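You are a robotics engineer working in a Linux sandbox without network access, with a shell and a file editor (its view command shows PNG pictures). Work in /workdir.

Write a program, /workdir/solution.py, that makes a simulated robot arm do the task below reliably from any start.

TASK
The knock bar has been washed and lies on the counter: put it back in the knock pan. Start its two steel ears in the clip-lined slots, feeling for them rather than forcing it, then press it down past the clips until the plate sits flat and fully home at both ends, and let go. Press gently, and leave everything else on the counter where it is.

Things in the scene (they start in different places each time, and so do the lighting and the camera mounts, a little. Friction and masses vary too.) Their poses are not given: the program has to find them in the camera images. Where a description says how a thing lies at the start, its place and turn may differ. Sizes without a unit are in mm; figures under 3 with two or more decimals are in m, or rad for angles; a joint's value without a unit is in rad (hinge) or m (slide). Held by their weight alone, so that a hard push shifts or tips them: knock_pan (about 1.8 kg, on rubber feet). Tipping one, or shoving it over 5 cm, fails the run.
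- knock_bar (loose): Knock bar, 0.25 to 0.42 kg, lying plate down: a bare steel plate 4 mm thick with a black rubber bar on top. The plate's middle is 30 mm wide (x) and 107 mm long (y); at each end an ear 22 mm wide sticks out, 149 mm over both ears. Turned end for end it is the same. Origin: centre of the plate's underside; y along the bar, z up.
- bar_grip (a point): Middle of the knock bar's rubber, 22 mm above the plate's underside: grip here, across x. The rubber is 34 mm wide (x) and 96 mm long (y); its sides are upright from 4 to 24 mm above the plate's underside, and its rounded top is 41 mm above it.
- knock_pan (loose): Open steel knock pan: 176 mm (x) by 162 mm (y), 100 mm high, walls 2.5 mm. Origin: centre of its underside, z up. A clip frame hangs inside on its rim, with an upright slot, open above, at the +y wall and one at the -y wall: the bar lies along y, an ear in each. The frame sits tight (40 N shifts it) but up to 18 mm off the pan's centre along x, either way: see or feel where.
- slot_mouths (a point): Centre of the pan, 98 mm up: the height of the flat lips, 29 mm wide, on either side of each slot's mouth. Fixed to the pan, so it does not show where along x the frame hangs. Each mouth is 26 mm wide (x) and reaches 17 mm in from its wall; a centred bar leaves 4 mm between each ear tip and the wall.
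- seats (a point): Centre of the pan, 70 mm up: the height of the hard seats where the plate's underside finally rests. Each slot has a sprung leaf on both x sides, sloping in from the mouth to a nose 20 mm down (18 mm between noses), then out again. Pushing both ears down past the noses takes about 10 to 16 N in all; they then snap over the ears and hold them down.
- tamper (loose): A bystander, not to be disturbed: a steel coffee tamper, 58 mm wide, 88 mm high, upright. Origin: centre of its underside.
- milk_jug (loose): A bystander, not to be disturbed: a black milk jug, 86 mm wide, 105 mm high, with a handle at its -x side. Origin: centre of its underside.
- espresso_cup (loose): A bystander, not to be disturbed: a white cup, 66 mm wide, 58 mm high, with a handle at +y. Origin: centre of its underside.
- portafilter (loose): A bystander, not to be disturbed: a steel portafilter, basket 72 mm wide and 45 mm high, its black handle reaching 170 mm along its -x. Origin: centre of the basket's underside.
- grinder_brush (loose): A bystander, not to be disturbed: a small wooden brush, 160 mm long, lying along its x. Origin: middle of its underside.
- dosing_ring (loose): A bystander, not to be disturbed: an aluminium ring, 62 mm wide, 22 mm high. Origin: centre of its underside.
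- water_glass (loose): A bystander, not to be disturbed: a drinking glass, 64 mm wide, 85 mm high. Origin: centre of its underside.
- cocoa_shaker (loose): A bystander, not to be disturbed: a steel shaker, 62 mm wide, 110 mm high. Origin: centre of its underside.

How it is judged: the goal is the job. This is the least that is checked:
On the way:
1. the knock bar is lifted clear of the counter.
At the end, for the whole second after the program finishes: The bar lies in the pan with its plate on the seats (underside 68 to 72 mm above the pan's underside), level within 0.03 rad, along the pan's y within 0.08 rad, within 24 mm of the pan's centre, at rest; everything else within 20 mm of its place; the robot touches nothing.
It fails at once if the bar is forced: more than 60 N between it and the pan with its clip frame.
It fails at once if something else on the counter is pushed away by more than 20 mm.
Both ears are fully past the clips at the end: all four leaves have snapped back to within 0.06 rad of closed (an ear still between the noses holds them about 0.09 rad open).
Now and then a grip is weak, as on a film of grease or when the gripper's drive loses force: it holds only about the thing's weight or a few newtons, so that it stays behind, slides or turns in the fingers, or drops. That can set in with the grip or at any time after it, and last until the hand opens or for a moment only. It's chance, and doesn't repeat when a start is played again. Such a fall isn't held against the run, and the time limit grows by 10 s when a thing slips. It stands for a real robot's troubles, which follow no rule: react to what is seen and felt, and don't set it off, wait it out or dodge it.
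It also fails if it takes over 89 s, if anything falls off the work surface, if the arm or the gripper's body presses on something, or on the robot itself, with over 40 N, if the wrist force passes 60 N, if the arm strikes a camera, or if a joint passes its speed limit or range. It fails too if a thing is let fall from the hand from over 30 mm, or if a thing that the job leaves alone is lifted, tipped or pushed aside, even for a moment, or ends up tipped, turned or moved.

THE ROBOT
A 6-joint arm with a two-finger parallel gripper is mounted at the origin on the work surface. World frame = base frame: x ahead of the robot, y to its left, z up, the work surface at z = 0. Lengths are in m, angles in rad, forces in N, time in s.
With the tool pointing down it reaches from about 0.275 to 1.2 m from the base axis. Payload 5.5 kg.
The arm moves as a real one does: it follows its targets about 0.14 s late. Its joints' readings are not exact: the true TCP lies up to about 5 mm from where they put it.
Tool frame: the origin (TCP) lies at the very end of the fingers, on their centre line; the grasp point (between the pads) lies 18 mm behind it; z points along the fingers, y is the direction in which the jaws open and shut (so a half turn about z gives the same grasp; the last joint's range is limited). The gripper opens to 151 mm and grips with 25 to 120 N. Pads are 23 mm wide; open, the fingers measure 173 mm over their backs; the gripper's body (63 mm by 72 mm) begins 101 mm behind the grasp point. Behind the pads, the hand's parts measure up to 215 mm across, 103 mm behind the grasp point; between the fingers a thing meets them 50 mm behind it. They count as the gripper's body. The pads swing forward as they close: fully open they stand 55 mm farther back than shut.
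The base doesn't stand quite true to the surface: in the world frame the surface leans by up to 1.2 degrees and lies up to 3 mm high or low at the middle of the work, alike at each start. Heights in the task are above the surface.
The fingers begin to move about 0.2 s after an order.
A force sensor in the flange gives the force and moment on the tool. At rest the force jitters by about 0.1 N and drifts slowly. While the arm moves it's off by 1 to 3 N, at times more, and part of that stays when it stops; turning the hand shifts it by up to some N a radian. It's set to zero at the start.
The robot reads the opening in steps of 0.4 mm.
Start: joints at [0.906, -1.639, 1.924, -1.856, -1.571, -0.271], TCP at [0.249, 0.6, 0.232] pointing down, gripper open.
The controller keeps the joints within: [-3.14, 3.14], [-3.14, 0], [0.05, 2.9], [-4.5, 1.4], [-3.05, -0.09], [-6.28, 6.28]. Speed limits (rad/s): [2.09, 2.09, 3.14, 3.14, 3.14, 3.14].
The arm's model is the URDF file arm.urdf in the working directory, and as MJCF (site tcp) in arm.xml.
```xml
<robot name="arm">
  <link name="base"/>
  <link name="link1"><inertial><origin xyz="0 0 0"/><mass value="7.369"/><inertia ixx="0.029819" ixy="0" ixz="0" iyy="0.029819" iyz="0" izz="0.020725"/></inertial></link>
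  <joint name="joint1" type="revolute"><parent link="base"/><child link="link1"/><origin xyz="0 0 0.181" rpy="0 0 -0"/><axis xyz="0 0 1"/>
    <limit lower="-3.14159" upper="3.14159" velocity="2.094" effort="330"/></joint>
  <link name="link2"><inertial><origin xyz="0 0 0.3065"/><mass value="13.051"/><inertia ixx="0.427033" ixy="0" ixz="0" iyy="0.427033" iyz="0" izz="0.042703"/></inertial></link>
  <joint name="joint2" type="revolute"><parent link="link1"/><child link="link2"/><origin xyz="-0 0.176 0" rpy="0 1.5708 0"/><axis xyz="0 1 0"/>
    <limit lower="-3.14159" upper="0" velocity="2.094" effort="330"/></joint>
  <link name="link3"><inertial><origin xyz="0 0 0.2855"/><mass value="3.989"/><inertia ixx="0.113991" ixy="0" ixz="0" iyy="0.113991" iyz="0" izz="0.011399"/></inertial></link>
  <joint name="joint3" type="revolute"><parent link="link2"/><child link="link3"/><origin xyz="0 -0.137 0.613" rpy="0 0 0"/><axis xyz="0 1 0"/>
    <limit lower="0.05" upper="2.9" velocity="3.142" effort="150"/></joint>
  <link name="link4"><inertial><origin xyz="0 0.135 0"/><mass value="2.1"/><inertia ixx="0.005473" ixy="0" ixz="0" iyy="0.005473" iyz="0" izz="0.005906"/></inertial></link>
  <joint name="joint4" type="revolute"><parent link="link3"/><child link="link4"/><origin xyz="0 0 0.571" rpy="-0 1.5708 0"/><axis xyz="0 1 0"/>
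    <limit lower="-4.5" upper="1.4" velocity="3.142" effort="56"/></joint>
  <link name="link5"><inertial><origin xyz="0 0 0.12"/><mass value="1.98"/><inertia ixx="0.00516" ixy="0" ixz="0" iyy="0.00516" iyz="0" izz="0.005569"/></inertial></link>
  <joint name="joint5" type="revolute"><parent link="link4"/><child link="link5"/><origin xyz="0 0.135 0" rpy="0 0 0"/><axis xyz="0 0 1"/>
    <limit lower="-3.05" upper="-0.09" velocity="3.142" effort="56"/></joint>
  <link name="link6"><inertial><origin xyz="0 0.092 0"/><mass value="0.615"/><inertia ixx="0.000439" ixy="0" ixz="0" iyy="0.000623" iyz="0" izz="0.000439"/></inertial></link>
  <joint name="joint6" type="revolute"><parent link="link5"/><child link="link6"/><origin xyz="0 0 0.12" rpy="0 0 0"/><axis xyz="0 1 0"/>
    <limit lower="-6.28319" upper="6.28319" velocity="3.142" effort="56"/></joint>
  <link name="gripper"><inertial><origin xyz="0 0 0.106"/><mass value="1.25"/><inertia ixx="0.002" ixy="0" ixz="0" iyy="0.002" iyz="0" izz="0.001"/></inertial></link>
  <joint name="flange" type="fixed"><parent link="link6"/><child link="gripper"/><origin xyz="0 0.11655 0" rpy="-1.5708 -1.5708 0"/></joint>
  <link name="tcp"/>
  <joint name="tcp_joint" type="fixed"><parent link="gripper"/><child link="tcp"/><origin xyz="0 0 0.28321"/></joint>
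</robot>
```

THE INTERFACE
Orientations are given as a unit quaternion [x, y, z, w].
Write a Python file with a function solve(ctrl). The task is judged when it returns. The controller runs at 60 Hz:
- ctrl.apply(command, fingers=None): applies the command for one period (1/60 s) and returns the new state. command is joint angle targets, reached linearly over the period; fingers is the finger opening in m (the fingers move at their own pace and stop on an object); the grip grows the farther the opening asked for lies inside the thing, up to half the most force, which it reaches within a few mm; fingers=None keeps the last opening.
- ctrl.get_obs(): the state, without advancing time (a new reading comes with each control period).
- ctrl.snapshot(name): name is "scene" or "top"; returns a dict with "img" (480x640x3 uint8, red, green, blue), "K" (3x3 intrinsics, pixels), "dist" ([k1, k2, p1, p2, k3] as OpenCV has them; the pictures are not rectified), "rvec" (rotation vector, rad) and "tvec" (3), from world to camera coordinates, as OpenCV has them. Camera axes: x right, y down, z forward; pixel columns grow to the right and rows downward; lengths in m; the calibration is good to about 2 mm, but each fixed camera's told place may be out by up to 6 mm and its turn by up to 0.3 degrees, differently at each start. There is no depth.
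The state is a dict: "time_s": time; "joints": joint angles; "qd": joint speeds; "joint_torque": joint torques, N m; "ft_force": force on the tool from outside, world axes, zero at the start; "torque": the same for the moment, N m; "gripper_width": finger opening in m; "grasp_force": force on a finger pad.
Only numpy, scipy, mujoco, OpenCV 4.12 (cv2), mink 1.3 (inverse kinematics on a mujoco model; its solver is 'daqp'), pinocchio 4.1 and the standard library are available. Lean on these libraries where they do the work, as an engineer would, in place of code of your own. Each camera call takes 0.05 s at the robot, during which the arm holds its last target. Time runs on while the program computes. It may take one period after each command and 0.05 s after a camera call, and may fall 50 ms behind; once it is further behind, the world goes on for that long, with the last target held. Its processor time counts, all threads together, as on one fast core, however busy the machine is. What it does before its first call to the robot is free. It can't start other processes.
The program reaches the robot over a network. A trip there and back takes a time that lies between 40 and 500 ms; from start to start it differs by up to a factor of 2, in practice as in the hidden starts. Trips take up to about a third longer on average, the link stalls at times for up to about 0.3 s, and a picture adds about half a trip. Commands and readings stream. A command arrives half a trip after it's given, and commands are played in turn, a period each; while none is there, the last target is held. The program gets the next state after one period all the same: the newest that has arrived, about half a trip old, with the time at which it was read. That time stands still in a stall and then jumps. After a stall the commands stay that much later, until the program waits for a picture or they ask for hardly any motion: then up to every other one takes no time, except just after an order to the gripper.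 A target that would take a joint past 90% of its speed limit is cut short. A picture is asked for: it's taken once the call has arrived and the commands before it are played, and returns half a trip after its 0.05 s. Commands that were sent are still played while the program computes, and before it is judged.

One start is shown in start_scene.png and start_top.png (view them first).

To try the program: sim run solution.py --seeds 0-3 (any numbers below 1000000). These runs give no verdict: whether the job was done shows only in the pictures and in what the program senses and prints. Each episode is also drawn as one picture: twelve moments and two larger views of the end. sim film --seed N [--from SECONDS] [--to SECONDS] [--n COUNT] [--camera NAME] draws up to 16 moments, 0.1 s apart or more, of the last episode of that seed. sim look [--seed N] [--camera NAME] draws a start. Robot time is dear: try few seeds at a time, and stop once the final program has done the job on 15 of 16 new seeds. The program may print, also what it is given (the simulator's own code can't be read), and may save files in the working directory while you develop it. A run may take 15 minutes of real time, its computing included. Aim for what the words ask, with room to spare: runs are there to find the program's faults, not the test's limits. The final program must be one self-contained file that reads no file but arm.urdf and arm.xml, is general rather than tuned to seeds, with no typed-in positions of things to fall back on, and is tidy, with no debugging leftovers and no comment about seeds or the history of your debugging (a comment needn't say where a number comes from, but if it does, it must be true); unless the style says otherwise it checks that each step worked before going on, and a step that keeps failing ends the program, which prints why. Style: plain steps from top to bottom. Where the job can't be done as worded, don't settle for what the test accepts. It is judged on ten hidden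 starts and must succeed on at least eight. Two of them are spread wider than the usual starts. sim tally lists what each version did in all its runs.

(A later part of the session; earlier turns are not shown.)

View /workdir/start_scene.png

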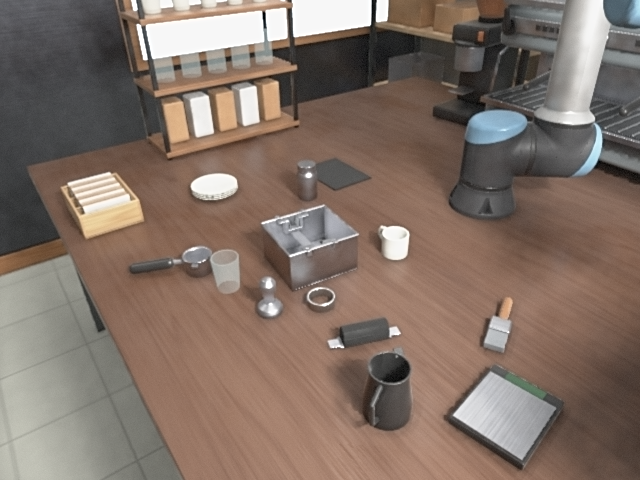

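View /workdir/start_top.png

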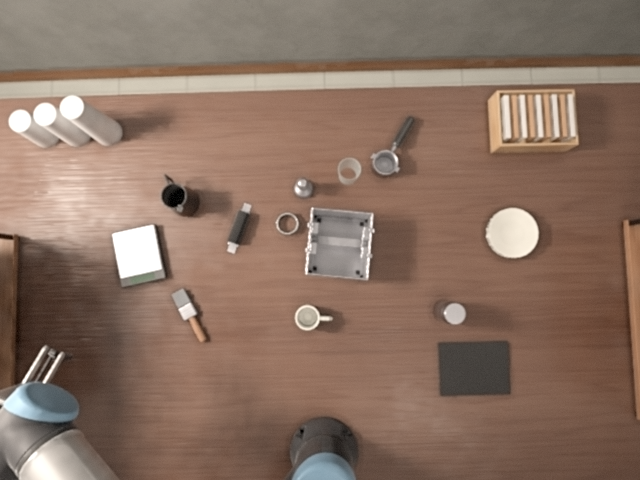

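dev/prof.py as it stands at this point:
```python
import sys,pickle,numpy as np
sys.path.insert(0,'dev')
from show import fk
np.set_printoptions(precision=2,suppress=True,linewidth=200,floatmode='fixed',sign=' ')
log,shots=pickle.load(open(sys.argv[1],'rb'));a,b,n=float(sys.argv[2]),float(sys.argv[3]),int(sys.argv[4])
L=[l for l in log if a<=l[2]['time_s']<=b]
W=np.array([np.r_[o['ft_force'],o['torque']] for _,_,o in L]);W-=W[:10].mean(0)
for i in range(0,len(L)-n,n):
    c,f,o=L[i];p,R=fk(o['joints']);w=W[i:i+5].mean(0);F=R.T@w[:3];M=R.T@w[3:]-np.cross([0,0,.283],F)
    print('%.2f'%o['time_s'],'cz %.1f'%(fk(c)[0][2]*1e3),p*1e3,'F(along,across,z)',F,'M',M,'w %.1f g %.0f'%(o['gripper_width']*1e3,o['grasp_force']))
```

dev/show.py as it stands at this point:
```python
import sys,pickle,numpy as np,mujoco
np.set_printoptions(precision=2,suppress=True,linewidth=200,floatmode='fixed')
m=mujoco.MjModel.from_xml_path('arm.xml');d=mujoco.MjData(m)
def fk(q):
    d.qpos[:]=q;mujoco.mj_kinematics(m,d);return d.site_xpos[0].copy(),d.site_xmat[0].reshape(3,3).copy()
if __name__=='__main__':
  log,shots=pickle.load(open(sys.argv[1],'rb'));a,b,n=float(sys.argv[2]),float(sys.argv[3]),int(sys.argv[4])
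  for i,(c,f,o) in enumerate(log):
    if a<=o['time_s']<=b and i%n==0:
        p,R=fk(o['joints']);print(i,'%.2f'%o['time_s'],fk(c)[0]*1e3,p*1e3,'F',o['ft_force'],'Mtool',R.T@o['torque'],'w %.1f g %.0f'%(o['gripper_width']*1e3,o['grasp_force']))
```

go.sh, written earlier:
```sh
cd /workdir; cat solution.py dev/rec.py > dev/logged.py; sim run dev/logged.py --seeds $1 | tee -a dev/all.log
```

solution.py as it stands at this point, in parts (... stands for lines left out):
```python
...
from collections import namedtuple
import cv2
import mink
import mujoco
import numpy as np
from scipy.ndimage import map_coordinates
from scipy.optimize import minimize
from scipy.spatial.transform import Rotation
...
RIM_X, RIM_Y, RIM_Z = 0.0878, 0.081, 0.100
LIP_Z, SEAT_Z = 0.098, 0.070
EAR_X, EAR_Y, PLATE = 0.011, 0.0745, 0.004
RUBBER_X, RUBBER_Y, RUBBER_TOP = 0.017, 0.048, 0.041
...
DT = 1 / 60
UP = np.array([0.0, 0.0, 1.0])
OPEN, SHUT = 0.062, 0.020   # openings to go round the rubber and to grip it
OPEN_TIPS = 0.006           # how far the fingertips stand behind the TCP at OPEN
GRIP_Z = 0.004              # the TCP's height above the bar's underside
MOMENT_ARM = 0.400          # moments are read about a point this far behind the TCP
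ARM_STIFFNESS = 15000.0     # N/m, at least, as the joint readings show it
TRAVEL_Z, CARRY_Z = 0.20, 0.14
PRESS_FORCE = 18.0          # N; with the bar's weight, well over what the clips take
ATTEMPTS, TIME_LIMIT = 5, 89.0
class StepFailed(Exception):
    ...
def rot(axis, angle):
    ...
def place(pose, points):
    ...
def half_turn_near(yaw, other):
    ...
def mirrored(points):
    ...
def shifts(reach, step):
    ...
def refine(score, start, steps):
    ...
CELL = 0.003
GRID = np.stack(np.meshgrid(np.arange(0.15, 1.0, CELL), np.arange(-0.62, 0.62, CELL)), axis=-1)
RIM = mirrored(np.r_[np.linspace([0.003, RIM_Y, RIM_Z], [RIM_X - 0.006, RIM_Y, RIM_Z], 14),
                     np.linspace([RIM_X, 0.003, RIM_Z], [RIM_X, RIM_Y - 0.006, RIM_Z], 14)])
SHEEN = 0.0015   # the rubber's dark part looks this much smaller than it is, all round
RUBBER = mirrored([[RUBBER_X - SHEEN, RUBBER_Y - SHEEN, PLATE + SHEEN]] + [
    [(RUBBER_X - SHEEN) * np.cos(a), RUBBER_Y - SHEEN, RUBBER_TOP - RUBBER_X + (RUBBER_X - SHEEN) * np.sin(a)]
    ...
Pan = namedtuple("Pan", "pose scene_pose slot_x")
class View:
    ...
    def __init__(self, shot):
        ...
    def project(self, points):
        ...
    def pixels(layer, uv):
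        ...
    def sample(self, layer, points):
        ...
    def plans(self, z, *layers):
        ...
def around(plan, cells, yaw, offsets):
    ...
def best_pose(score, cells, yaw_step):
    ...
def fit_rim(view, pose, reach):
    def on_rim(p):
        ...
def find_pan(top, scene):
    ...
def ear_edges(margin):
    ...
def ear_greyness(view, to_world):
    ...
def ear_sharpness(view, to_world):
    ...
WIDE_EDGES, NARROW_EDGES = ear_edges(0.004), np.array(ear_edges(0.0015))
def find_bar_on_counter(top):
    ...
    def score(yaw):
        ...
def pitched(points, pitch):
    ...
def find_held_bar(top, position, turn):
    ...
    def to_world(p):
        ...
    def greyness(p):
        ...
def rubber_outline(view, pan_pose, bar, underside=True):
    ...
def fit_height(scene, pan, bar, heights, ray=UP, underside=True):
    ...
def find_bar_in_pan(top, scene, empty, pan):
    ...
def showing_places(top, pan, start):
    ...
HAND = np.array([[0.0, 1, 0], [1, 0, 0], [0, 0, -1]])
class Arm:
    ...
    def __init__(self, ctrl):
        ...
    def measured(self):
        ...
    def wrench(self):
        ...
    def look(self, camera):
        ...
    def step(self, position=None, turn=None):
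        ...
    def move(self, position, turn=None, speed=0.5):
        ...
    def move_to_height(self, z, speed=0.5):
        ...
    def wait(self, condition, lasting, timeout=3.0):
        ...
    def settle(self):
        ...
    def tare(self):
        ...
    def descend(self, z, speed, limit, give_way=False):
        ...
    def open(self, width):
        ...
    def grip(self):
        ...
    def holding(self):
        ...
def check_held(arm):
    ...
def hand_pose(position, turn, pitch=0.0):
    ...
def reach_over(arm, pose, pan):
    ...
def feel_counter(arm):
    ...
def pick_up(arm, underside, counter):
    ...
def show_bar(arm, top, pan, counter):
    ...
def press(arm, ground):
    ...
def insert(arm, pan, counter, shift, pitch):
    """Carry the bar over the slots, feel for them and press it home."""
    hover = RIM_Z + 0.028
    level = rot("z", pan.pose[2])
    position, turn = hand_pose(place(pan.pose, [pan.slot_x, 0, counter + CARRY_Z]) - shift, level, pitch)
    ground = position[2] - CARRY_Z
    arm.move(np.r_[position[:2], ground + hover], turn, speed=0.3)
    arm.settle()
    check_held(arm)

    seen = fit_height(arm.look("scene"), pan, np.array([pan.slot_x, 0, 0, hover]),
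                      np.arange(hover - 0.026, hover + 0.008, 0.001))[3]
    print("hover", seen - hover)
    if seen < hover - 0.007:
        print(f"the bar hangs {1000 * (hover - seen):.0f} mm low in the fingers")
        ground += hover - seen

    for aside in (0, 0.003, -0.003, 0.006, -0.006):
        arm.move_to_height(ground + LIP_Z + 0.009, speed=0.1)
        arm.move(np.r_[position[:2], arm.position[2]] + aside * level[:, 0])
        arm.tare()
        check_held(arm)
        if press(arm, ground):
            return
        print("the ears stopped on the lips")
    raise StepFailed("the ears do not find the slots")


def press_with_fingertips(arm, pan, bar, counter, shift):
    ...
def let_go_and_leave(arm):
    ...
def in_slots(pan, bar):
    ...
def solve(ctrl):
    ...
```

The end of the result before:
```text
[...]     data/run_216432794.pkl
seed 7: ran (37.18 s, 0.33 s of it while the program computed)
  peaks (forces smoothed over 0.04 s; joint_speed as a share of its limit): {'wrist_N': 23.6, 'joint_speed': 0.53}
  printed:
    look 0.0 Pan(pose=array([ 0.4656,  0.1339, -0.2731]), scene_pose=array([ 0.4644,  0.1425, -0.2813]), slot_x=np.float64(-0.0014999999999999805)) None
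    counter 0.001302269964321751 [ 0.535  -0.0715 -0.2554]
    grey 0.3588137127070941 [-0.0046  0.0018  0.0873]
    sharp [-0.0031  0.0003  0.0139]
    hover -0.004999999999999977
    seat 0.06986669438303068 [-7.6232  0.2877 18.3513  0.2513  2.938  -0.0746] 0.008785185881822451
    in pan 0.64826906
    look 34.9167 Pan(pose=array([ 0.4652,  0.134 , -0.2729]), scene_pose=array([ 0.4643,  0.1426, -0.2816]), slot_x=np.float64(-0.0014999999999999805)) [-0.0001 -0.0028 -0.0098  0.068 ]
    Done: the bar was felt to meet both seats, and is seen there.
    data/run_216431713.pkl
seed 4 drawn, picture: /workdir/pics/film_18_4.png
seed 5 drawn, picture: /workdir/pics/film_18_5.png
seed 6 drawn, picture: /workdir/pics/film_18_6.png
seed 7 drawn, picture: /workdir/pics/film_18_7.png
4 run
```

```bash
cd /workdir; python3 - <<'E'
s=open('solution.py').read()
s=s.replace('''    if seen < hover - 0.007:
        print(f"the bar hangs {1000 * (hover - seen):.0f} mm low in the fingers")
        ground += hover - seen
''','''    ground += max(hover - seen - 0.003, 0)   # the bar may have slid down, or the pan may stand higher
''')
open('solution.py','w').write(s)
E
bash dev/go.sh 8-15 | grep -v "drawn\|printed"
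```

```text
seed 8: ran (60.83 s, 0.53 s of it while the program computed)
  peaks (forces smoothed over 0.04 s; joint_speed as a share of its limit): {'wrist_N': 22.86, 'joint_speed': 0.66}
    look 0.0 Pan(pose=array([ 0.528 , -0.1029,  0.2874]), scene_pose=array([ 0.5319, -0.0999,  0.2813]), slot_x=np.float64(-0.00099999999999998)) None
    counter 0.00032808529766364426 [ 0.5147  0.1669 -0.1039]
    grey 0.4180303892778919 [ 0.0005  0.0016 -0.0575]
    sharp [-0.001   0.0009 -0.0127]
    hover -0.0069999999999999785
    Attempt 1: the bar gives way in the fingers instead of meeting the seats.
    in pan 0.76711893
    look 42.9 Pan(pose=array([ 0.5283, -0.1035,  0.2818]), scene_pose=array([ 0.5319, -0.1   ,  0.2818]), slot_x=np.float64(-0.00099999999999998)) [-0.0012 -0.0032 -0.0034  0.069 ]
    seat 0.07101454467955094 [-3.9084  1.9922 18.1554  0.8797  1.5094  0.0034] 0.004123724764253053
    in pan 0.76570845
    look 58.5417 Pan(pose=array([ 0.5283, -0.1036,  0.2816]), scene_pose=array([ 0.532 , -0.1   ,  0.2822]), slot_x=np.float64(-0.00099999999999998)) [-0.0008 -0.0034 -0.0025  0.07  ]
    Done: the bar was felt to meet both seats, and is seen there.
    data/run_216630058.pkl
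seed 9: ran (71.28 s, 0.78 s of it while the program computed)
  peaks (forces smoothed over 0.04 s; joint_speed as a share of its limit): {'wrist_N': 22.94, 'joint_speed': 0.83}
    look 0.0 Pan(pose=array([0.6306, 0.1587, 0.2752]), scene_pose=array([0.6228, 0.1635, 0.2758]), slot_x=np.float64(-0.0017499999999999807)) None
    counter 0.0008725628852166382 [ 0.4784 -0.1403 -1.4083]
    Attempt 1: the bar slipped out of the fingers.
    in pan 0.015493447
    look 17.25 Pan(pose=array([0.6306, 0.1588, 0.2758]), scene_pose=array([0.6228, 0.1635, 0.2757]), slot_x=np.float64(-0.001999999999999981)) None
    counter 0.0008357506426484532 [ 0.4778 -0.1374 -1.4079]
    grey 0.4674224155913089 [ 0.007   0.0124 -0.1349]
    sharp [ 0.0053  0.011  -0.0585]
    hover -0.00899999999999998
    seat 0.06974292612607842 [-4.1387 -0.4395 18.5855  0.6245  1.8282 -0.0647] 0.043965378096908786
    Attempt 2: the bar does not bear evenly on both seats.
    in pan 0.99538887
    look 54.4833 Pan(pose=array([0.6306, 0.1588, 0.2756]), scene_pose=array([0.6227, 0.1635, 0.2746]), slot_x=np.float64(-0.0017499999999999807)) [-0.0027 -0.0029 -0.0096  0.068 ]
    seat 0.07076175023919475 [-5.0716  0.2006 18.1491  0.2387  1.9561  0.0031] 0.00622318296170791
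    in pan 1.0014725
    look 68.9667 Pan(pose=array([0.6306, 0.1588, 0.2757]), scene_pose=array([0.6228, 0.1635, 0.2753]), slot_x=np.float64(-0.001999999999999981)) [-0.0028 -0.0031 -0.0104  0.068 ]
    Done: the bar was felt to meet both seats, and is seen there.
    data/run_216648250.pkl
seed 10: ran (46.16 s, 0.34 s of it while the program computed)
  peaks (forces smoothed over 0.04 s; joint_speed as a share of its limit): {'wrist_N': 23.74, 'joint_speed': 0.51}
    look 0.0 Pan(pose=array([ 0.6729, -0.1392, -0.3569]), scene_pose=array([ 0.6738, -0.132 , -0.3543]), slot_x=np.float64(0.016500000000000035)) None
    counter -0.00047356877951477104 [ 0.4395  0.0973 -1.0618]
    grey 0.32860811466526474 [0.0032 0.0033 0.0002]
    sharp [-0.0012  0.0027 -0.0311]
    hover -0.005999999999999978
    seat 0.07208411895726226 [-6.8378  3.0291 18.2831  0.8275  2.6977  0.0333] 0.018968692704794173
    in pan 0.63263625
    look 43.3667 Pan(pose=array([ 0.6729, -0.1392, -0.3564]), scene_pose=array([ 0.6739, -0.1317, -0.3598]), slot_x=np.float64(0.016250000000000035)) [ 0.0174 -0.0032 -0.0019  0.073 ]
    Done: the bar was felt to meet both seats, and is seen there.
    data/run_216586015.pkl
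seed 11: ran (41.89 s, 0.42 s of it while the program computed)
  peaks (forces smoothed over 0.04 s; joint_speed as a share of its limit): {'wrist_N': 22.87, 'joint_speed': 0.58}
    look 0.0 Pan(pose=array([ 0.5139, -0.2356, -0.4713]), scene_pose=array([ 0.5196, -0.236 , -0.4778]), slot_x=np.float64(0.004500000000000025)) None
    counter 0.0012084995302800664 [0.6068 0.2142 0.5966]
    grey 0.32247512079670293 [-0.0045 -0.003  -0.044 ]
    sharp [-0.0098 -0.0039 -0.0222]
    hover -0.002999999999999975
    seat 0.07200820288788508 [-4.8141  4.14   18.0225  1.6148  1.7251  0.0199] 0.0030156763640085188
    in pan 0.76093066
    look 39.2583 Pan(pose=array([ 0.5138, -0.2354, -0.4732]), scene_pose=array([ 0.5194, -0.2358, -0.4746]), slot_x=np.float64(0.004500000000000025)) [ 0.0045 -0.002   0.0036  0.073 ]
    Done: the bar was felt to meet both seats, and is seen there.
    data/run_216575201.pkl
seed 12: ran (46.62 s, 0.56 s of it while the program computed)
  peaks (forces smoothed over 0.04 s; joint_speed as a share of its limit): {'wrist_N': 20.83, 'joint_speed': 0.59}
    look 0.0 Pan(pose=array([ 0.6238,  0.2779, -0.3257]), scene_pose=array([ 0.6264,  0.2805, -0.3249]), slot_x=np.float64(0.013250000000000033)) None
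    counter 0.002535471985453114 [ 0.6057 -0.2023  0.8108]
    grey 0.4652149742866202 [-0.0005 -0.     -0.0309]
    sharp [-0.001   0.0005 -0.0011]
    hover -0.0009999999999999731
    seat 0.06993600911093646 [-5.1321 -0.6789 18.3791  0.0608  1.88    0.0074] 0.020145444674525635
    in pan 0.9454891
    look 43.75 Pan(pose=array([ 0.6238,  0.2779, -0.326 ]), scene_pose=array([ 0.6263,  0.2805, -0.325 ]), slot_x=np.float64(0.013000000000000032)) [ 0.0108 -0.0021  0.0109  0.067 ]
    Done: the bar was felt to meet both seats, and is seen there.
    data/run_216676621.pkl
seed 13: ran (44.98 s, 0.4 s of it while the program computed)
  peaks (forces smoothed over 0.04 s; joint_speed as a share of its limit): {'wrist_N': 27.39, 'joint_speed': 0.62}
    look 0.0 Pan(pose=array([ 0.4534, -0.1154,  0.2419]), scene_pose=array([ 0.4469, -0.1145,  0.2377]), slot_x=np.float64(-0.004499999999999983)) None
    counter 0.0003169591529198993 [ 0.5295  0.2724 -0.4234]
    grey 0.4605037842998517 [ 0.0048 -0.001  -0.0268]
    sharp [ 0.0048 -0.0004 -0.0312]
    hover -0.004999999999999977
    seat 0.0692825430416223 [-5.162   2.977  18.7513  0.7943  1.9042 -0.0016] 0.02257907027701582
    in pan 0.86758775
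    look 42.2167 Pan(pose=array([ 0.4534, -0.1154,  0.2416]), scene_pose=array([ 0.447 , -0.1145,  0.238 ]), slot_x=np.float64(-0.004749999999999983)) [-0.0058 -0.0015  0.0007  0.069 ]
    Done: the bar was felt to meet both seats, and is seen there.
    data/run_216686084.pkl
seed 14: ran (43.51 s, 0.44 s of it while the program computed)
  peaks (forces smoothed over 0.04 s; joint_speed as a share of its limit): {'wrist_N': 25.85, 'joint_speed': 0.54}
    look 0.0 Pan(pose=array([0.4326, 0.1337, 0.3632]), scene_pose=array([0.4421, 0.1384, 0.3528]), slot_x=np.float64(0.0032500000000000237)) None
    counter 0.0029935139240790335 [ 0.6651 -0.1141  0.037 ]
    grey 0.40858169751679907 [ 0.0011  0.0022 -0.0338]
    sharp [0.0001 0.001  0.0187]
    hover 2.7755575615628914e-17
    seat 0.06794493839439848 [-7.3801  0.0508 18.1962 -0.2134  2.8904 -0.1733] 0.01321079909126941
    in pan 0.9746447
    look 40.875 Pan(pose=array([0.432 , 0.1334, 0.3677]), scene_pose=array([0.4414, 0.1385, 0.357 ]), slot_x=np.float64(0.0027500000000000233)) [ 0.0019 -0.002  -0.0114  0.069 ]
    Done: the bar was felt to meet both seats, and is seen there.
    data/run_216761574.pkl
seed 15: ran (41.77 s, 0.38 s of it while the program computed)
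  peaks (forces smoothed over 0.04 s; joint_speed as a share of its limit): {'wrist_N': 22.04, 'joint_speed': 0.53}
    look 0.0 Pan(pose=array([ 0.623 , -0.1816, -0.4538]), scene_pose=array([ 0.6244, -0.1733, -0.4627]), slot_x=np.float64(0.017250000000000036)) None
    counter 0.0014226053043992996 [ 0.6255  0.1812 -1.2413]
    grey 0.44435558301723554 [ 0.0007  0.0034 -0.0029]
    sharp [-0.0004  0.0029  0.053 ]
    hover -0.004999999999999977
    seat 0.07088789612259906 [-5.084   2.7766 18.1447  0.7731  1.9748 -0.0307] 0.01530048783270864
    in pan 0.76741207
    look 39.2917 Pan(pose=array([ 0.623 , -0.1815, -0.4553]), scene_pose=array([ 0.6242, -0.1733, -0.4638]), slot_x=np.float64(0.017250000000000036)) [ 0.0157  0.0007 -0.0177  0.075 ]
    Done: the bar was felt to meet both seats, and is seen there.
    data/run_216785613.pkl
8 run
```

```bash
cd /workdir; sed -i 's/\[0,0,.283\]/[0,0,.4]/' dev/prof.py; python3 dev/prof.py data/run_216630058.pkl 19.5 40 24; echo; python3 dev/show.py data/run_216648250.pkl 8 18 15;  python3 dev/prof.py data/run_216648250.pkl 34.5 51 30; ls pics
```

```bash
cd /workdir; cp pics/film_*_9.png /tmp/z.png
```

View /tmp/z.png

```text
19.51 cz 111.9 [ 527.90 -103.87  112.98] F(along,across,z) [-0.17  0.08  0.04] M [ 0.03  0.06 -0.00] w 31.4 g 61
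19.91 cz 110.3 [ 527.90 -103.87  111.48] F(along,across,z) [ 0.00 -0.38 -0.04] M [-0.15 -0.00  0.00] w 31.4 g 61
20.28 cz 108.7 [ 527.90 -103.87  109.99] F(along,across,z) [-0.36 -0.32 -0.00] M [-0.13  0.15 -0.00] w 31.4 g 61
20.52 cz 107.7 [ 527.90 -103.87  109.02] F(along,across,z) [-0.12 -0.42  0.24] M [-0.17  0.05  0.01] w 31.4 g 61
21.11 cz 106.2 [ 527.89 -103.87  107.48] F(along,across,z) [-0.24 -0.41 -0.00] M [-0.16  0.09  0.00] w 31.4 g 61
21.47 cz 104.9 [ 527.89 -103.86  106.21] F(along,across,z) [-0.29 -0.23  0.23] M [-0.09  0.12  0.00] w 31.4 g 61
21.92 cz 103.3 [ 527.90 -103.87  104.42] F(along,across,z) [-0.39 -0.48  0.03] M [-0.19  0.16  0.00] w 31.4 g 61
22.29 cz 101.7 [ 527.90 -103.86  102.98] F(along,across,z) [-0.37 -0.33  0.19] M [-0.14  0.15  0.00] w 31.4 g 61
22.68 cz 100.1 [ 527.90 -103.86  101.42] F(along,across,z) [-0.27 -0.20  0.16] M [-0.08  0.11  0.00] w 31.4 g 61
23.09 cz 98.5 [ 527.90 -103.86   99.79] F(along,across,z) [ 0.02 -0.40 -0.15] M [-0.16 -0.01  0.00] w 31.4 g 61
23.51 cz 96.9 [ 527.90 -103.87   98.12] F(along,across,z) [-0.39 -0.16  0.11] M [-0.07  0.16  0.01] w 31.4 g 61
23.90 cz 95.3 [ 527.90 -103.86   96.56] F(along,across,z) [-0.30 -0.29  0.04] M [-0.12  0.12 -0.00] w 31.4 g 61
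24.30 cz 93.7 [ 527.90 -103.86   94.96] F(along,across,z) [-0.10 -0.37  0.18] M [-0.15  0.04  0.00] w 31.4 g 61
24.72 cz 92.1 [ 527.96 -103.87   93.32] F(along,across,z) [-0.31  0.41 -0.21] M [-0.09  0.14  0.05] w 31.4 g 61
25.07 cz 90.6 [ 528.10 -103.92   92.01] F(along,across,z) [ 0.11  1.10 -1.46] M [ 0.01  0.01  0.12] w 31.4 g 61
25.50 cz 89.0 [ 528.29 -104.08   90.59] F(along,across,z) [ 0.33 -0.81 -6.27] M [-0.06  0.06  0.03] w 31.4 g 62
25.91 cz 87.4 [ 528.35 -104.16   89.04] F(along,across,z) [ 0.03 -0.88 -6.55] M [-0.07  0.02  0.03] w 31.4 g 62
26.31 cz 87.2 [ 528.35 -104.16   87.67] F(along,across,z) [-0.06 -0.59 -6.39] M [-0.00  0.04  0.03] w 31.4 g 62
26.68 cz 86.5 [ 528.36 -104.17   87.41] F(along,across,z) [-0.13 -0.71 -6.53] M [-0.06  0.07  0.02] w 31.4 g 62
27.09 cz 85.8 [ 528.37 -104.16   86.68] F(along,across,z) [-0.28 -0.66 -6.34] M [-0.06  0.12  0.03] w 31.4 g 62
27.51 cz 85.1 [ 528.36 -104.16   85.93] F(along,across,z) [-0.15 -0.46 -6.18] M [-0.02  0.05  0.02] w 31.4 g 62
27.91 cz 84.4 [ 528.35 -104.14   85.22] F(along,across,z) [-0.31 -0.52 -6.15] M [-0.07  0.10  0.02] w 31.4 g 62
28.31 cz 83.7 [ 528.36 -104.15   84.54] F(along,across,z) [-0.22 -0.55 -6.19] M [-0.09  0.12  0.02] w 31.4 g 62
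28.72 cz 83.0 [ 528.43 -104.17   83.91] F(along,across,z) [ 0.53 -0.97 -8.39] M [-0.09  0.01  0.03] w 31.4 g 62
29.07 cz 82.4 [ 528.46 -104.25   83.37] F(along,across,z) [-1.31 -0.65 -6.00] M [-0.11  0.16  0.03] w 31.4 g 62
29.52 cz 81.8 [ 528.38 -104.25   82.56] F(along,across,z) [-1.77 -0.25 -4.71] M [-0.10  0.18  0.03] w 31.4 g 62
29.91 cz 81.2 [ 528.36 -104.29   81.96] F(along,across,z) [-1.90 -0.28 -4.59] M [-0.12  0.24  0.03] w 31.4 g 62
30.31 cz 80.5 [ 528.39 -104.20   81.39] F(along,across,z) [ 0.90 -1.00 -8.35] M [-0.19  0.10  0.04] w 31.0 g 61
30.70 cz 79.9 [ 528.43 -104.24   80.81] F(along,across,z) [ 0.15  0.23 -5.48] M [ 0.01  0.07 -0.01] w 31.0 g 62
31.10 cz 79.2 [ 528.25 -104.11   79.97] F(along,across,z) [ 0.27  0.31 -4.43] M [-0.07  0.08  0.02] w 31.0 g 61
31.52 cz 78.6 [ 528.20 -104.09   79.21] F(along,across,z) [ 0.67 -0.42 -5.94] M [-0.02  0.12  0.01] w 31.0 g 62
31.89 cz 77.9 [ 528.54 -104.32   79.07] F(along,across,z) [  1.34  -1.91 -12.25] M [-0.11  0.14  0.01] w 31.0 g 62
32.30 cz 77.2 [ 528.60 -104.45   78.49] F(along,across,z) [  0.30  -2.14 -13.07] M [-0.10  0.10  0.01] w 31.0 g 64
32.72 cz 76.5 [ 528.59 -104.51   77.84] F(along,across,z) [ -0.34  -1.93 -13.33] M [-0.22  0.23  0.03] w 31.0 g 65
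33.10 cz 75.9 [ 528.57 -104.53   77.23] F(along,across,z) [  0.09  -1.38 -13.44] M [-0.19  0.04  0.03] w 31.0 g 66
33.49 cz 75.3 [ 528.57 -104.56   76.69] F(along,across,z) [ -0.04  -1.17 -13.57] M [-0.18  0.07  0.04] w 31.0 g 67
33.86 cz 74.8 [ 528.55 -104.56   76.20] F(along,across,z) [ -0.40  -0.93 -13.84] M [-0.15  0.21  0.03] w 31.0 g 68
34.27 cz 74.2 [ 528.56 -104.59   75.65] F(along,across,z) [ -0.12  -1.16 -14.22] M [-0.22  0.11  0.04] w 31.0 g 69
34.71 cz 73.6 [ 528.56 -104.60   75.03] F(along,across,z) [  0.02  -0.91 -14.30] M [-0.12  0.05  0.04] w 31.0 g 71
35.08 cz 73.0 [ 528.57 -104.61   74.46] F(along,across,z) [ -0.13  -0.95 -14.29] M [-0.10  0.11  0.03] w 31.0 g 72
35.51 cz 72.4 [ 528.57 -104.62   73.84] F(along,across,z) [ -0.15  -0.72 -14.91] M [-0.01  0.11  0.03] w 31.0 g 73
35.88 cz 71.9 [ 528.58 -104.63   73.33] F(along,across,z) [ -0.22  -0.91 -15.04] M [-0.05  0.15  0.03] w 31.0 g 74
36.31 cz 71.3 [ 528.59 -104.64   72.75] F(along,across,z) [  0.08  -0.97 -15.18] M [-0.08  0.01  0.04] w 31.0 g 76
36.68 cz 70.7 [ 528.59 -104.65   72.19] F(along,across,z) [ -0.20  -1.10 -15.38] M [-0.13  0.14  0.03] w 31.0 g 77
37.12 cz 70.1 [ 528.59 -104.67   71.56] F(along,across,z) [ -0.25  -1.05 -15.51] M [-0.13  0.15  0.03] w 31.0 g 79
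37.50 cz 69.5 [ 528.60 -104.68   71.05] F(along,across,z) [ -0.23  -1.17 -15.92] M [-0.17  0.16  0.04] w 31.0 g 80
37.89 cz 69.0 [ 528.60 -104.70   70.49] F(along,across,z) [ -0.20  -1.32 -15.80] M [-0.25  0.15  0.04] w 31.0 g 81
38.31 cz 68.4 [ 528.60 -104.72   69.96] F(along,across,z) [  0.02  -1.28 -16.43] M [-0.22  0.09  0.04] w 31.0 g 83
38.69 cz 68.3 [ 528.60 -104.73   69.44] F(along,across,z) [ -0.29  -0.72 -16.17] M [-0.09  0.16  0.03] w 31.0 g 84
39.11 cz 78.1 [ 527.57 -104.10   68.31] F(along,across,z) [-0.21 -0.22 -2.84] M [-0.09  0.10 -0.00] w 52.2 g 0
39.51 cz 165.9 [ 527.28 -103.95   87.42] F(along,across,z) [-1.61  0.27 -0.45] M [ 0.11  0.67  0.00] w 52.2 g 0

435 8.01 [ 478.36 -140.32   -1.69] [ 478.36 -140.32   -1.12] F [-4.79  4.61  0.05] Mtool [ 0.05 -0.04 -0.02] w 62.0 g 0
450 8.27 [ 478.36 -140.32   -2.09] [ 478.36 -140.32   -1.53] F [-4.81  4.47  0.01] Mtool [ 0.07 -0.04 -0.02] w 62.0 g 0
465 8.53 [ 478.36 -140.32   -2.49] [ 478.36 -140.32   -1.95] F [-5.12  4.48  0.08] Mtool [ 0.06 -0.04 -0.02] w 62.0 g 0
480 8.78 [ 478.36 -140.32   -2.89] [ 478.36 -140.32   -2.35] F [-4.86  4.66  0.18] Mtool [ 0.05 -0.03 -0.03] w 62.0 g 0
495 9.02 [ 478.36 -140.32   -3.29] [ 478.36 -140.32   -2.72] F [-5.05  4.80  0.03] Mtool [ 0.05 -0.03 -0.02] w 62.0 g 0
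510 9.27 [ 478.36 -140.32   -3.69] [ 478.36 -140.32   -3.14] F [-4.97  4.52  0.07] Mtool [ 0.06 -0.03 -0.03] w 62.0 g 0
525 9.54 [ 478.36 -140.32   -4.09] [ 478.36 -140.32   -3.58] F [-4.71  4.58  0.08] Mtool [ 0.06 -0.03 -0.02] w 62.0 g 0
540 9.78 [ 478.36 -140.32   -4.49] [ 478.35 -140.32   -3.95] F [-5.23  4.31  0.19] Mtool [ 0.05 -0.04 -0.03] w 62.0 g 0
555 10.03 [ 478.36 -140.32   -4.89] [ 478.36 -140.32   -4.35] F [-4.74  4.60 -0.15] Mtool [ 0.05 -0.02 -0.02] w 62.0 g 0
570 10.27 [ 478.36 -140.32   -5.29] [ 478.36 -140.32   -4.72] F [-4.76  4.62  0.06] Mtool [ 0.06 -0.04 -0.03] w 62.0 g 0
585 10.53 [ 478.36 -140.32   -5.69] [ 478.38 -140.34   -5.12] F [-5.77  4.89  2.44] Mtool [-0.09  0.23 -0.00] w 62.0 g 1
600 10.76 [ 478.36 -140.32    4.70] [ 478.43 -140.45   -5.28] F [-10.68   7.88  13.53] Mtool [-1.24  1.94  0.15] w 62.0 g 7
615 11.02 [ 478.36 -140.32    4.87] [ 478.25 -140.24   -0.23] F [-4.86  4.95 -0.86] Mtool [ 0.04 -0.00 -0.03] w 62.0 g 0
630 11.28 [ 478.36 -140.32    4.87] [ 478.44 -140.37    4.78] F [-4.70  4.57 -0.36] Mtool [ 0.06 -0.02 -0.02] w 62.0 g 0
645 11.53 [ 478.36 -140.32    4.87] [ 478.36 -140.32    4.87] F [-5.01  4.20 -0.11] Mtool [ 0.06 -0.03 -0.03] w 62.0 g 0
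660 11.78 [ 478.36 -140.32    4.87] [ 478.36 -140.32    4.88] F [-5.12  4.37 -0.34] Mtool [ 0.03 -0.02 -0.02] w 62.0 g 0
675 11.98 [ 478.36 -140.32    4.87] [ 478.42 -140.44    4.94] F [-3.59  3.42  0.75] Mtool [ 0.32 -0.18 -0.02] w 37.0 g 0
690 12.25 [ 478.36 -140.32    6.32] [ 478.93 -140.76    5.39] F [-4.58  4.33  5.45] Mtool [ 0.29 -0.12 -0.09] w 31.4 g 61
705 12.54 [ 478.36 -140.32   46.24] [ 478.36 -140.34    5.34] F [-4.43  4.02 -2.63] Mtool [ 0.22 -0.09 -0.03] w 33.3 g 15
720 12.74 [ 478.36 -140.32  107.33] [ 478.04 -140.09   21.87] F [-4.29  4.36 -3.51] Mtool [-0.11 -0.02  0.00] w 33.3 g 8
735 13.03 [ 478.36 -140.32  144.22] [ 478.71 -140.58   84.67] F [-4.95  5.39 -0.88] Mtool [ 0.06 -0.03 -0.03] w 20.0 g 0
750 13.28 [ 478.36 -140.32  144.87] [ 478.87 -140.68  134.08] F [-4.35  4.38  2.10] Mtool [ 0.04 -0.02 -0.03] w 20.0 g 0
765 13.51 [ 478.36 -140.32  144.87] [ 478.52 -140.43  144.47] F [-4.88  4.43 -0.64] Mtool [ 0.04 -0.01 -0.03] w 23.8 g 0
780 13.78 [ 478.36 -140.32  145.53] [ 478.36 -140.32  144.87] F [-4.57  4.62 -0.72] Mtool [ 0.04 -0.03 -0.03] w 52.2 g 0
795 14.03 [ 478.36 -140.32  176.42] [ 478.32 -140.29  144.97] F [-4.97  4.45 -1.01] Mtool [ 0.05 -0.02 -0.02] w 52.2 g 0
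810 14.25 [ 478.32 -140.20  200.00] [ 478.16 -140.18  159.52] F [-5.71  4.70 -1.49] Mtool [ 0.04 -0.02 -0.03] w 52.2 g 0
825 14.53 [ 469.96 -113.14  201.17] [ 478.61 -140.50  193.86] F [-3.75  5.05  0.20] Mtool [ 0.05 -0.02 -0.02] w 52.2 g 0
840 14.77 [449.28 -46.24 204.07] [ 475.12 -129.58  200.28] F [-3.72  2.17 -0.11] Mtool [ 0.28 -0.06 -0.01] w 52.2 g 0
855 15.00 [419.73  49.32 208.20] [461.55 -84.76 202.45] F [-1.92  5.47  0.27] Mtool [ 0.22 -0.08 -0.03] w 52.2 g 0
870 15.28 [384.78 162.38 213.08] [433.24   9.28 206.58] F [-1.50  3.74 -1.25] Mtool [ 0.14 -0.12  0.00] w 52.2 g 0
885 15.54 [347.87 281.76 218.24] [399.72 119.87 211.32] F [-3.21  4.53 -0.17] Mtool [ 0.06 -0.07  0.01] w 52.2 g 0
900 15.79 [312.46 396.31 223.19] [363.66 237.23 216.54] F [-0.86  1.85  0.85] Mtool [ 0.02 -0.02  0.02] w 52.2 g 0
915 16.02 [281.99 494.85 227.45] [329.74 346.37 221.52] F [-0.28  2.87 -0.53] Mtool [-0.00  0.05  0.03] w 52.2 g 0
930 16.26 [259.93 566.21 230.53] [298.42 446.20 225.91] F [1.64 1.45 0.44] Mtool [0.03 0.11 0.01] w 52.2 g 0
945 16.53 [249.72 599.23 231.96] [268.94 539.33 229.70] F [ 0.20  1.63 -0.91] Mtool [0.09 0.16 0.01] w 52.2 g 0
960 16.78 [249.41 600.25 232.01] [253.50 587.54 231.50] F [-1.62  0.06  0.37] Mtool [ 0.13  0.17 -0.00] w 52.2 g 0
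975 17.02 [249.41 600.25 232.01] [249.57 599.67 231.93] F [-0.13 -0.88 -0.43] Mtool [ 0.03  0.04 -0.02] w 52.2 g 0
34.51 cz 132.8 [ 623.14  147.21  132.50] F(along,across,z) [ 0.07 -0.01 -0.04] M [-0.00 -0.02  0.00] w 30.6 g 66
35.37 cz 117.8 [ 623.39  147.26  128.95] F(along,across,z) [ 0.27  0.28 -0.72] M [ 0.09 -0.12  0.00] w 30.6 g 66
35.85 cz 117.8 [ 623.09  147.26  117.54] F(along,across,z) [ 0.35 -0.15 -0.42] M [-0.05 -0.16  0.00] w 30.6 g 66
36.35 cz 116.4 [ 623.11  147.26  117.35] F(along,across,z) [ 0.41 -0.07 -0.62] M [-0.03 -0.18  0.01] w 30.6 g 66
36.84 cz 114.8 [ 623.11  147.26  115.92] F(along,across,z) [ 0.20  0.09 -0.41] M [ 0.04 -0.09  0.01] w 30.6 g 66
37.35 cz 113.0 [ 623.11  147.26  114.20] F(along,across,z) [ 0.32  0.16 -0.72] M [ 0.07 -0.13  0.01] w 30.6 g 66
37.86 cz 111.0 [ 623.11  147.26  112.23] F(along,across,z) [ 0.29  0.23 -0.34] M [ 0.10 -0.12 -0.00] w 30.6 g 66
38.37 cz 109.0 [ 623.10  147.27  110.20] F(along,across,z) [ 0.27  0.20 -0.45] M [ 0.08 -0.12  0.00] w 30.6 g 66
38.87 cz 107.0 [ 623.11  147.26  108.20] F(along,across,z) [ 0.36  0.25 -0.39] M [ 0.11 -0.15  0.01] w 30.6 g 66
39.36 cz 105.0 [ 623.11  147.27  106.24] F(along,across,z) [ 0.29  0.58 -0.70] M [ 0.18 -0.12  0.00] w 30.6 g 66
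39.86 cz 103.2 [ 623.27  147.28  104.41] F(along,across,z) [ 0.28  1.05 -0.79] M [-0.04 -0.09  0.09] w 30.6 g 66
40.33 cz 101.3 [ 623.45  147.29  102.65] F(along,across,z) [ 0.17  1.80 -1.34] M [-0.14 -0.03  0.16] w 30.6 g 66
40.87 cz 99.5 [ 623.69  147.33  100.82] F(along,across,z) [ 0.20  2.94 -1.18] M [-0.00 -0.01  0.22] w 30.6 g 66
41.33 cz 97.9 [ 623.94  147.37   99.24] F(along,across,z) [ 0.14  3.29 -1.57] M [ 0.00  0.03  0.25] w 30.6 g 66
41.84 cz 96.4 [ 624.09  147.39   97.47] F(along,across,z) [ 0.20  1.48 -3.46] M [ 0.04  0.09  0.11] w 30.6 g 67
42.36 cz 94.4 [ 624.14  147.42   95.90] F(along,across,z) [ 0.30  0.92 -3.44] M [ 0.02  0.10  0.07] w 30.6 g 67
42.87 cz 92.6 [ 624.13  147.43   93.95] F(along,across,z) [ 0.14  1.10 -3.45] M [ 0.10  0.18  0.07] w 30.6 g 67
43.35 cz 90.8 [ 624.18  147.41   92.22] F(along,across,z) [ 0.86 -0.16 -5.74] M [ 0.08 -0.11  0.11] w 30.6 g 67
43.83 cz 89.8 [ 624.26  147.39   90.49] F(along,across,z) [ 0.72  0.04 -5.40] M [ 0.01 -0.18  0.07] w 30.6 g 67
44.34 cz 88.9 [ 624.23  147.39   89.66] F(along,across,z) [ 0.45  0.28 -5.03] M [ 0.06 -0.15  0.06] w 30.6 g 67
44.86 cz 88.2 [ 624.24  147.38   88.83] F(along,across,z) [ 0.33  0.58 -5.03] M [ 0.14 -0.12  0.06] w 30.6 g 67
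45.35 cz 87.4 [ 624.24  147.38   88.12] F(along,across,z) [ 0.32  0.51 -5.16] M [ 0.10 -0.12  0.06] w 30.6 g 67
45.86 cz 86.6 [ 623.97  147.41   86.92] F(along,across,z) [ 0.50  2.56  1.17] M [-0.07 -0.53  0.10] w 30.6 g 66
46.37 cz 85.8 [ 624.18  147.38   86.22] F(along,across,z) [-0.05  1.63 -1.03] M [-0.02 -0.42  0.11] w 30.6 g 66
46.86 cz 85.1 [ 624.33  147.40   85.57] F(along,across,z) [-0.07  1.16 -1.61] M [-0.08 -0.31  0.15] w 30.6 g 66
47.36 cz 84.3 [ 624.39  147.40   84.91] F(along,across,z) [ 0.21 -0.07 -4.49] M [-0.01 -0.29  0.06] w 30.6 g 67
47.86 cz 83.4 [ 624.54  147.37   84.24] F(along,across,z) [-0.40 -1.01 -7.36] M [ 0.02  0.00  0.04] w 30.6 g 67
48.35 cz 82.6 [ 624.57  147.38   83.42] F(along,across,z) [-0.60 -1.25 -8.44] M [ 0.05  0.27  0.03] w 30.6 g 67
48.84 cz 81.7 [ 624.71  147.33   82.78] F(along,across,z) [ -1.05  -2.51 -11.53] M [-0.06  0.61  0.01] w 30.6 g 67
49.35 cz 80.8 [ 624.81  147.22   82.12] F(along,across,z) [-1.30 -1.42 -9.18] M [-0.14  0.65  0.06] w 30.6 g 68
49.85 cz 80.1 [ 624.36  147.23   80.97] F(along,across,z) [-0.78 -0.69 -7.20] M [-0.12  0.75 -0.00] w 30.6 g 67
50.33 cz 79.3 [ 624.53  147.16   80.45] F(along,across,z) [ -0.47  -2.27 -12.18] M [-0.10  0.78 -0.07] w 30.6 g 67
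film_10_1.png
film_10_2.png
film_14_1.png
film_14_2.png
film_14_3.png
film_14_4.png
film_18_4.png
film_18_5.png
film_18_6.png
film_18_7.png
film_26_10.png
film_26_11.png
film_26_12.png
film_26_13.png
film_26_14.png
film_26_15.png
film_26_8.png
film_26_9.png
look_1.png
look_2.png
look_3.png
look_4.png
```

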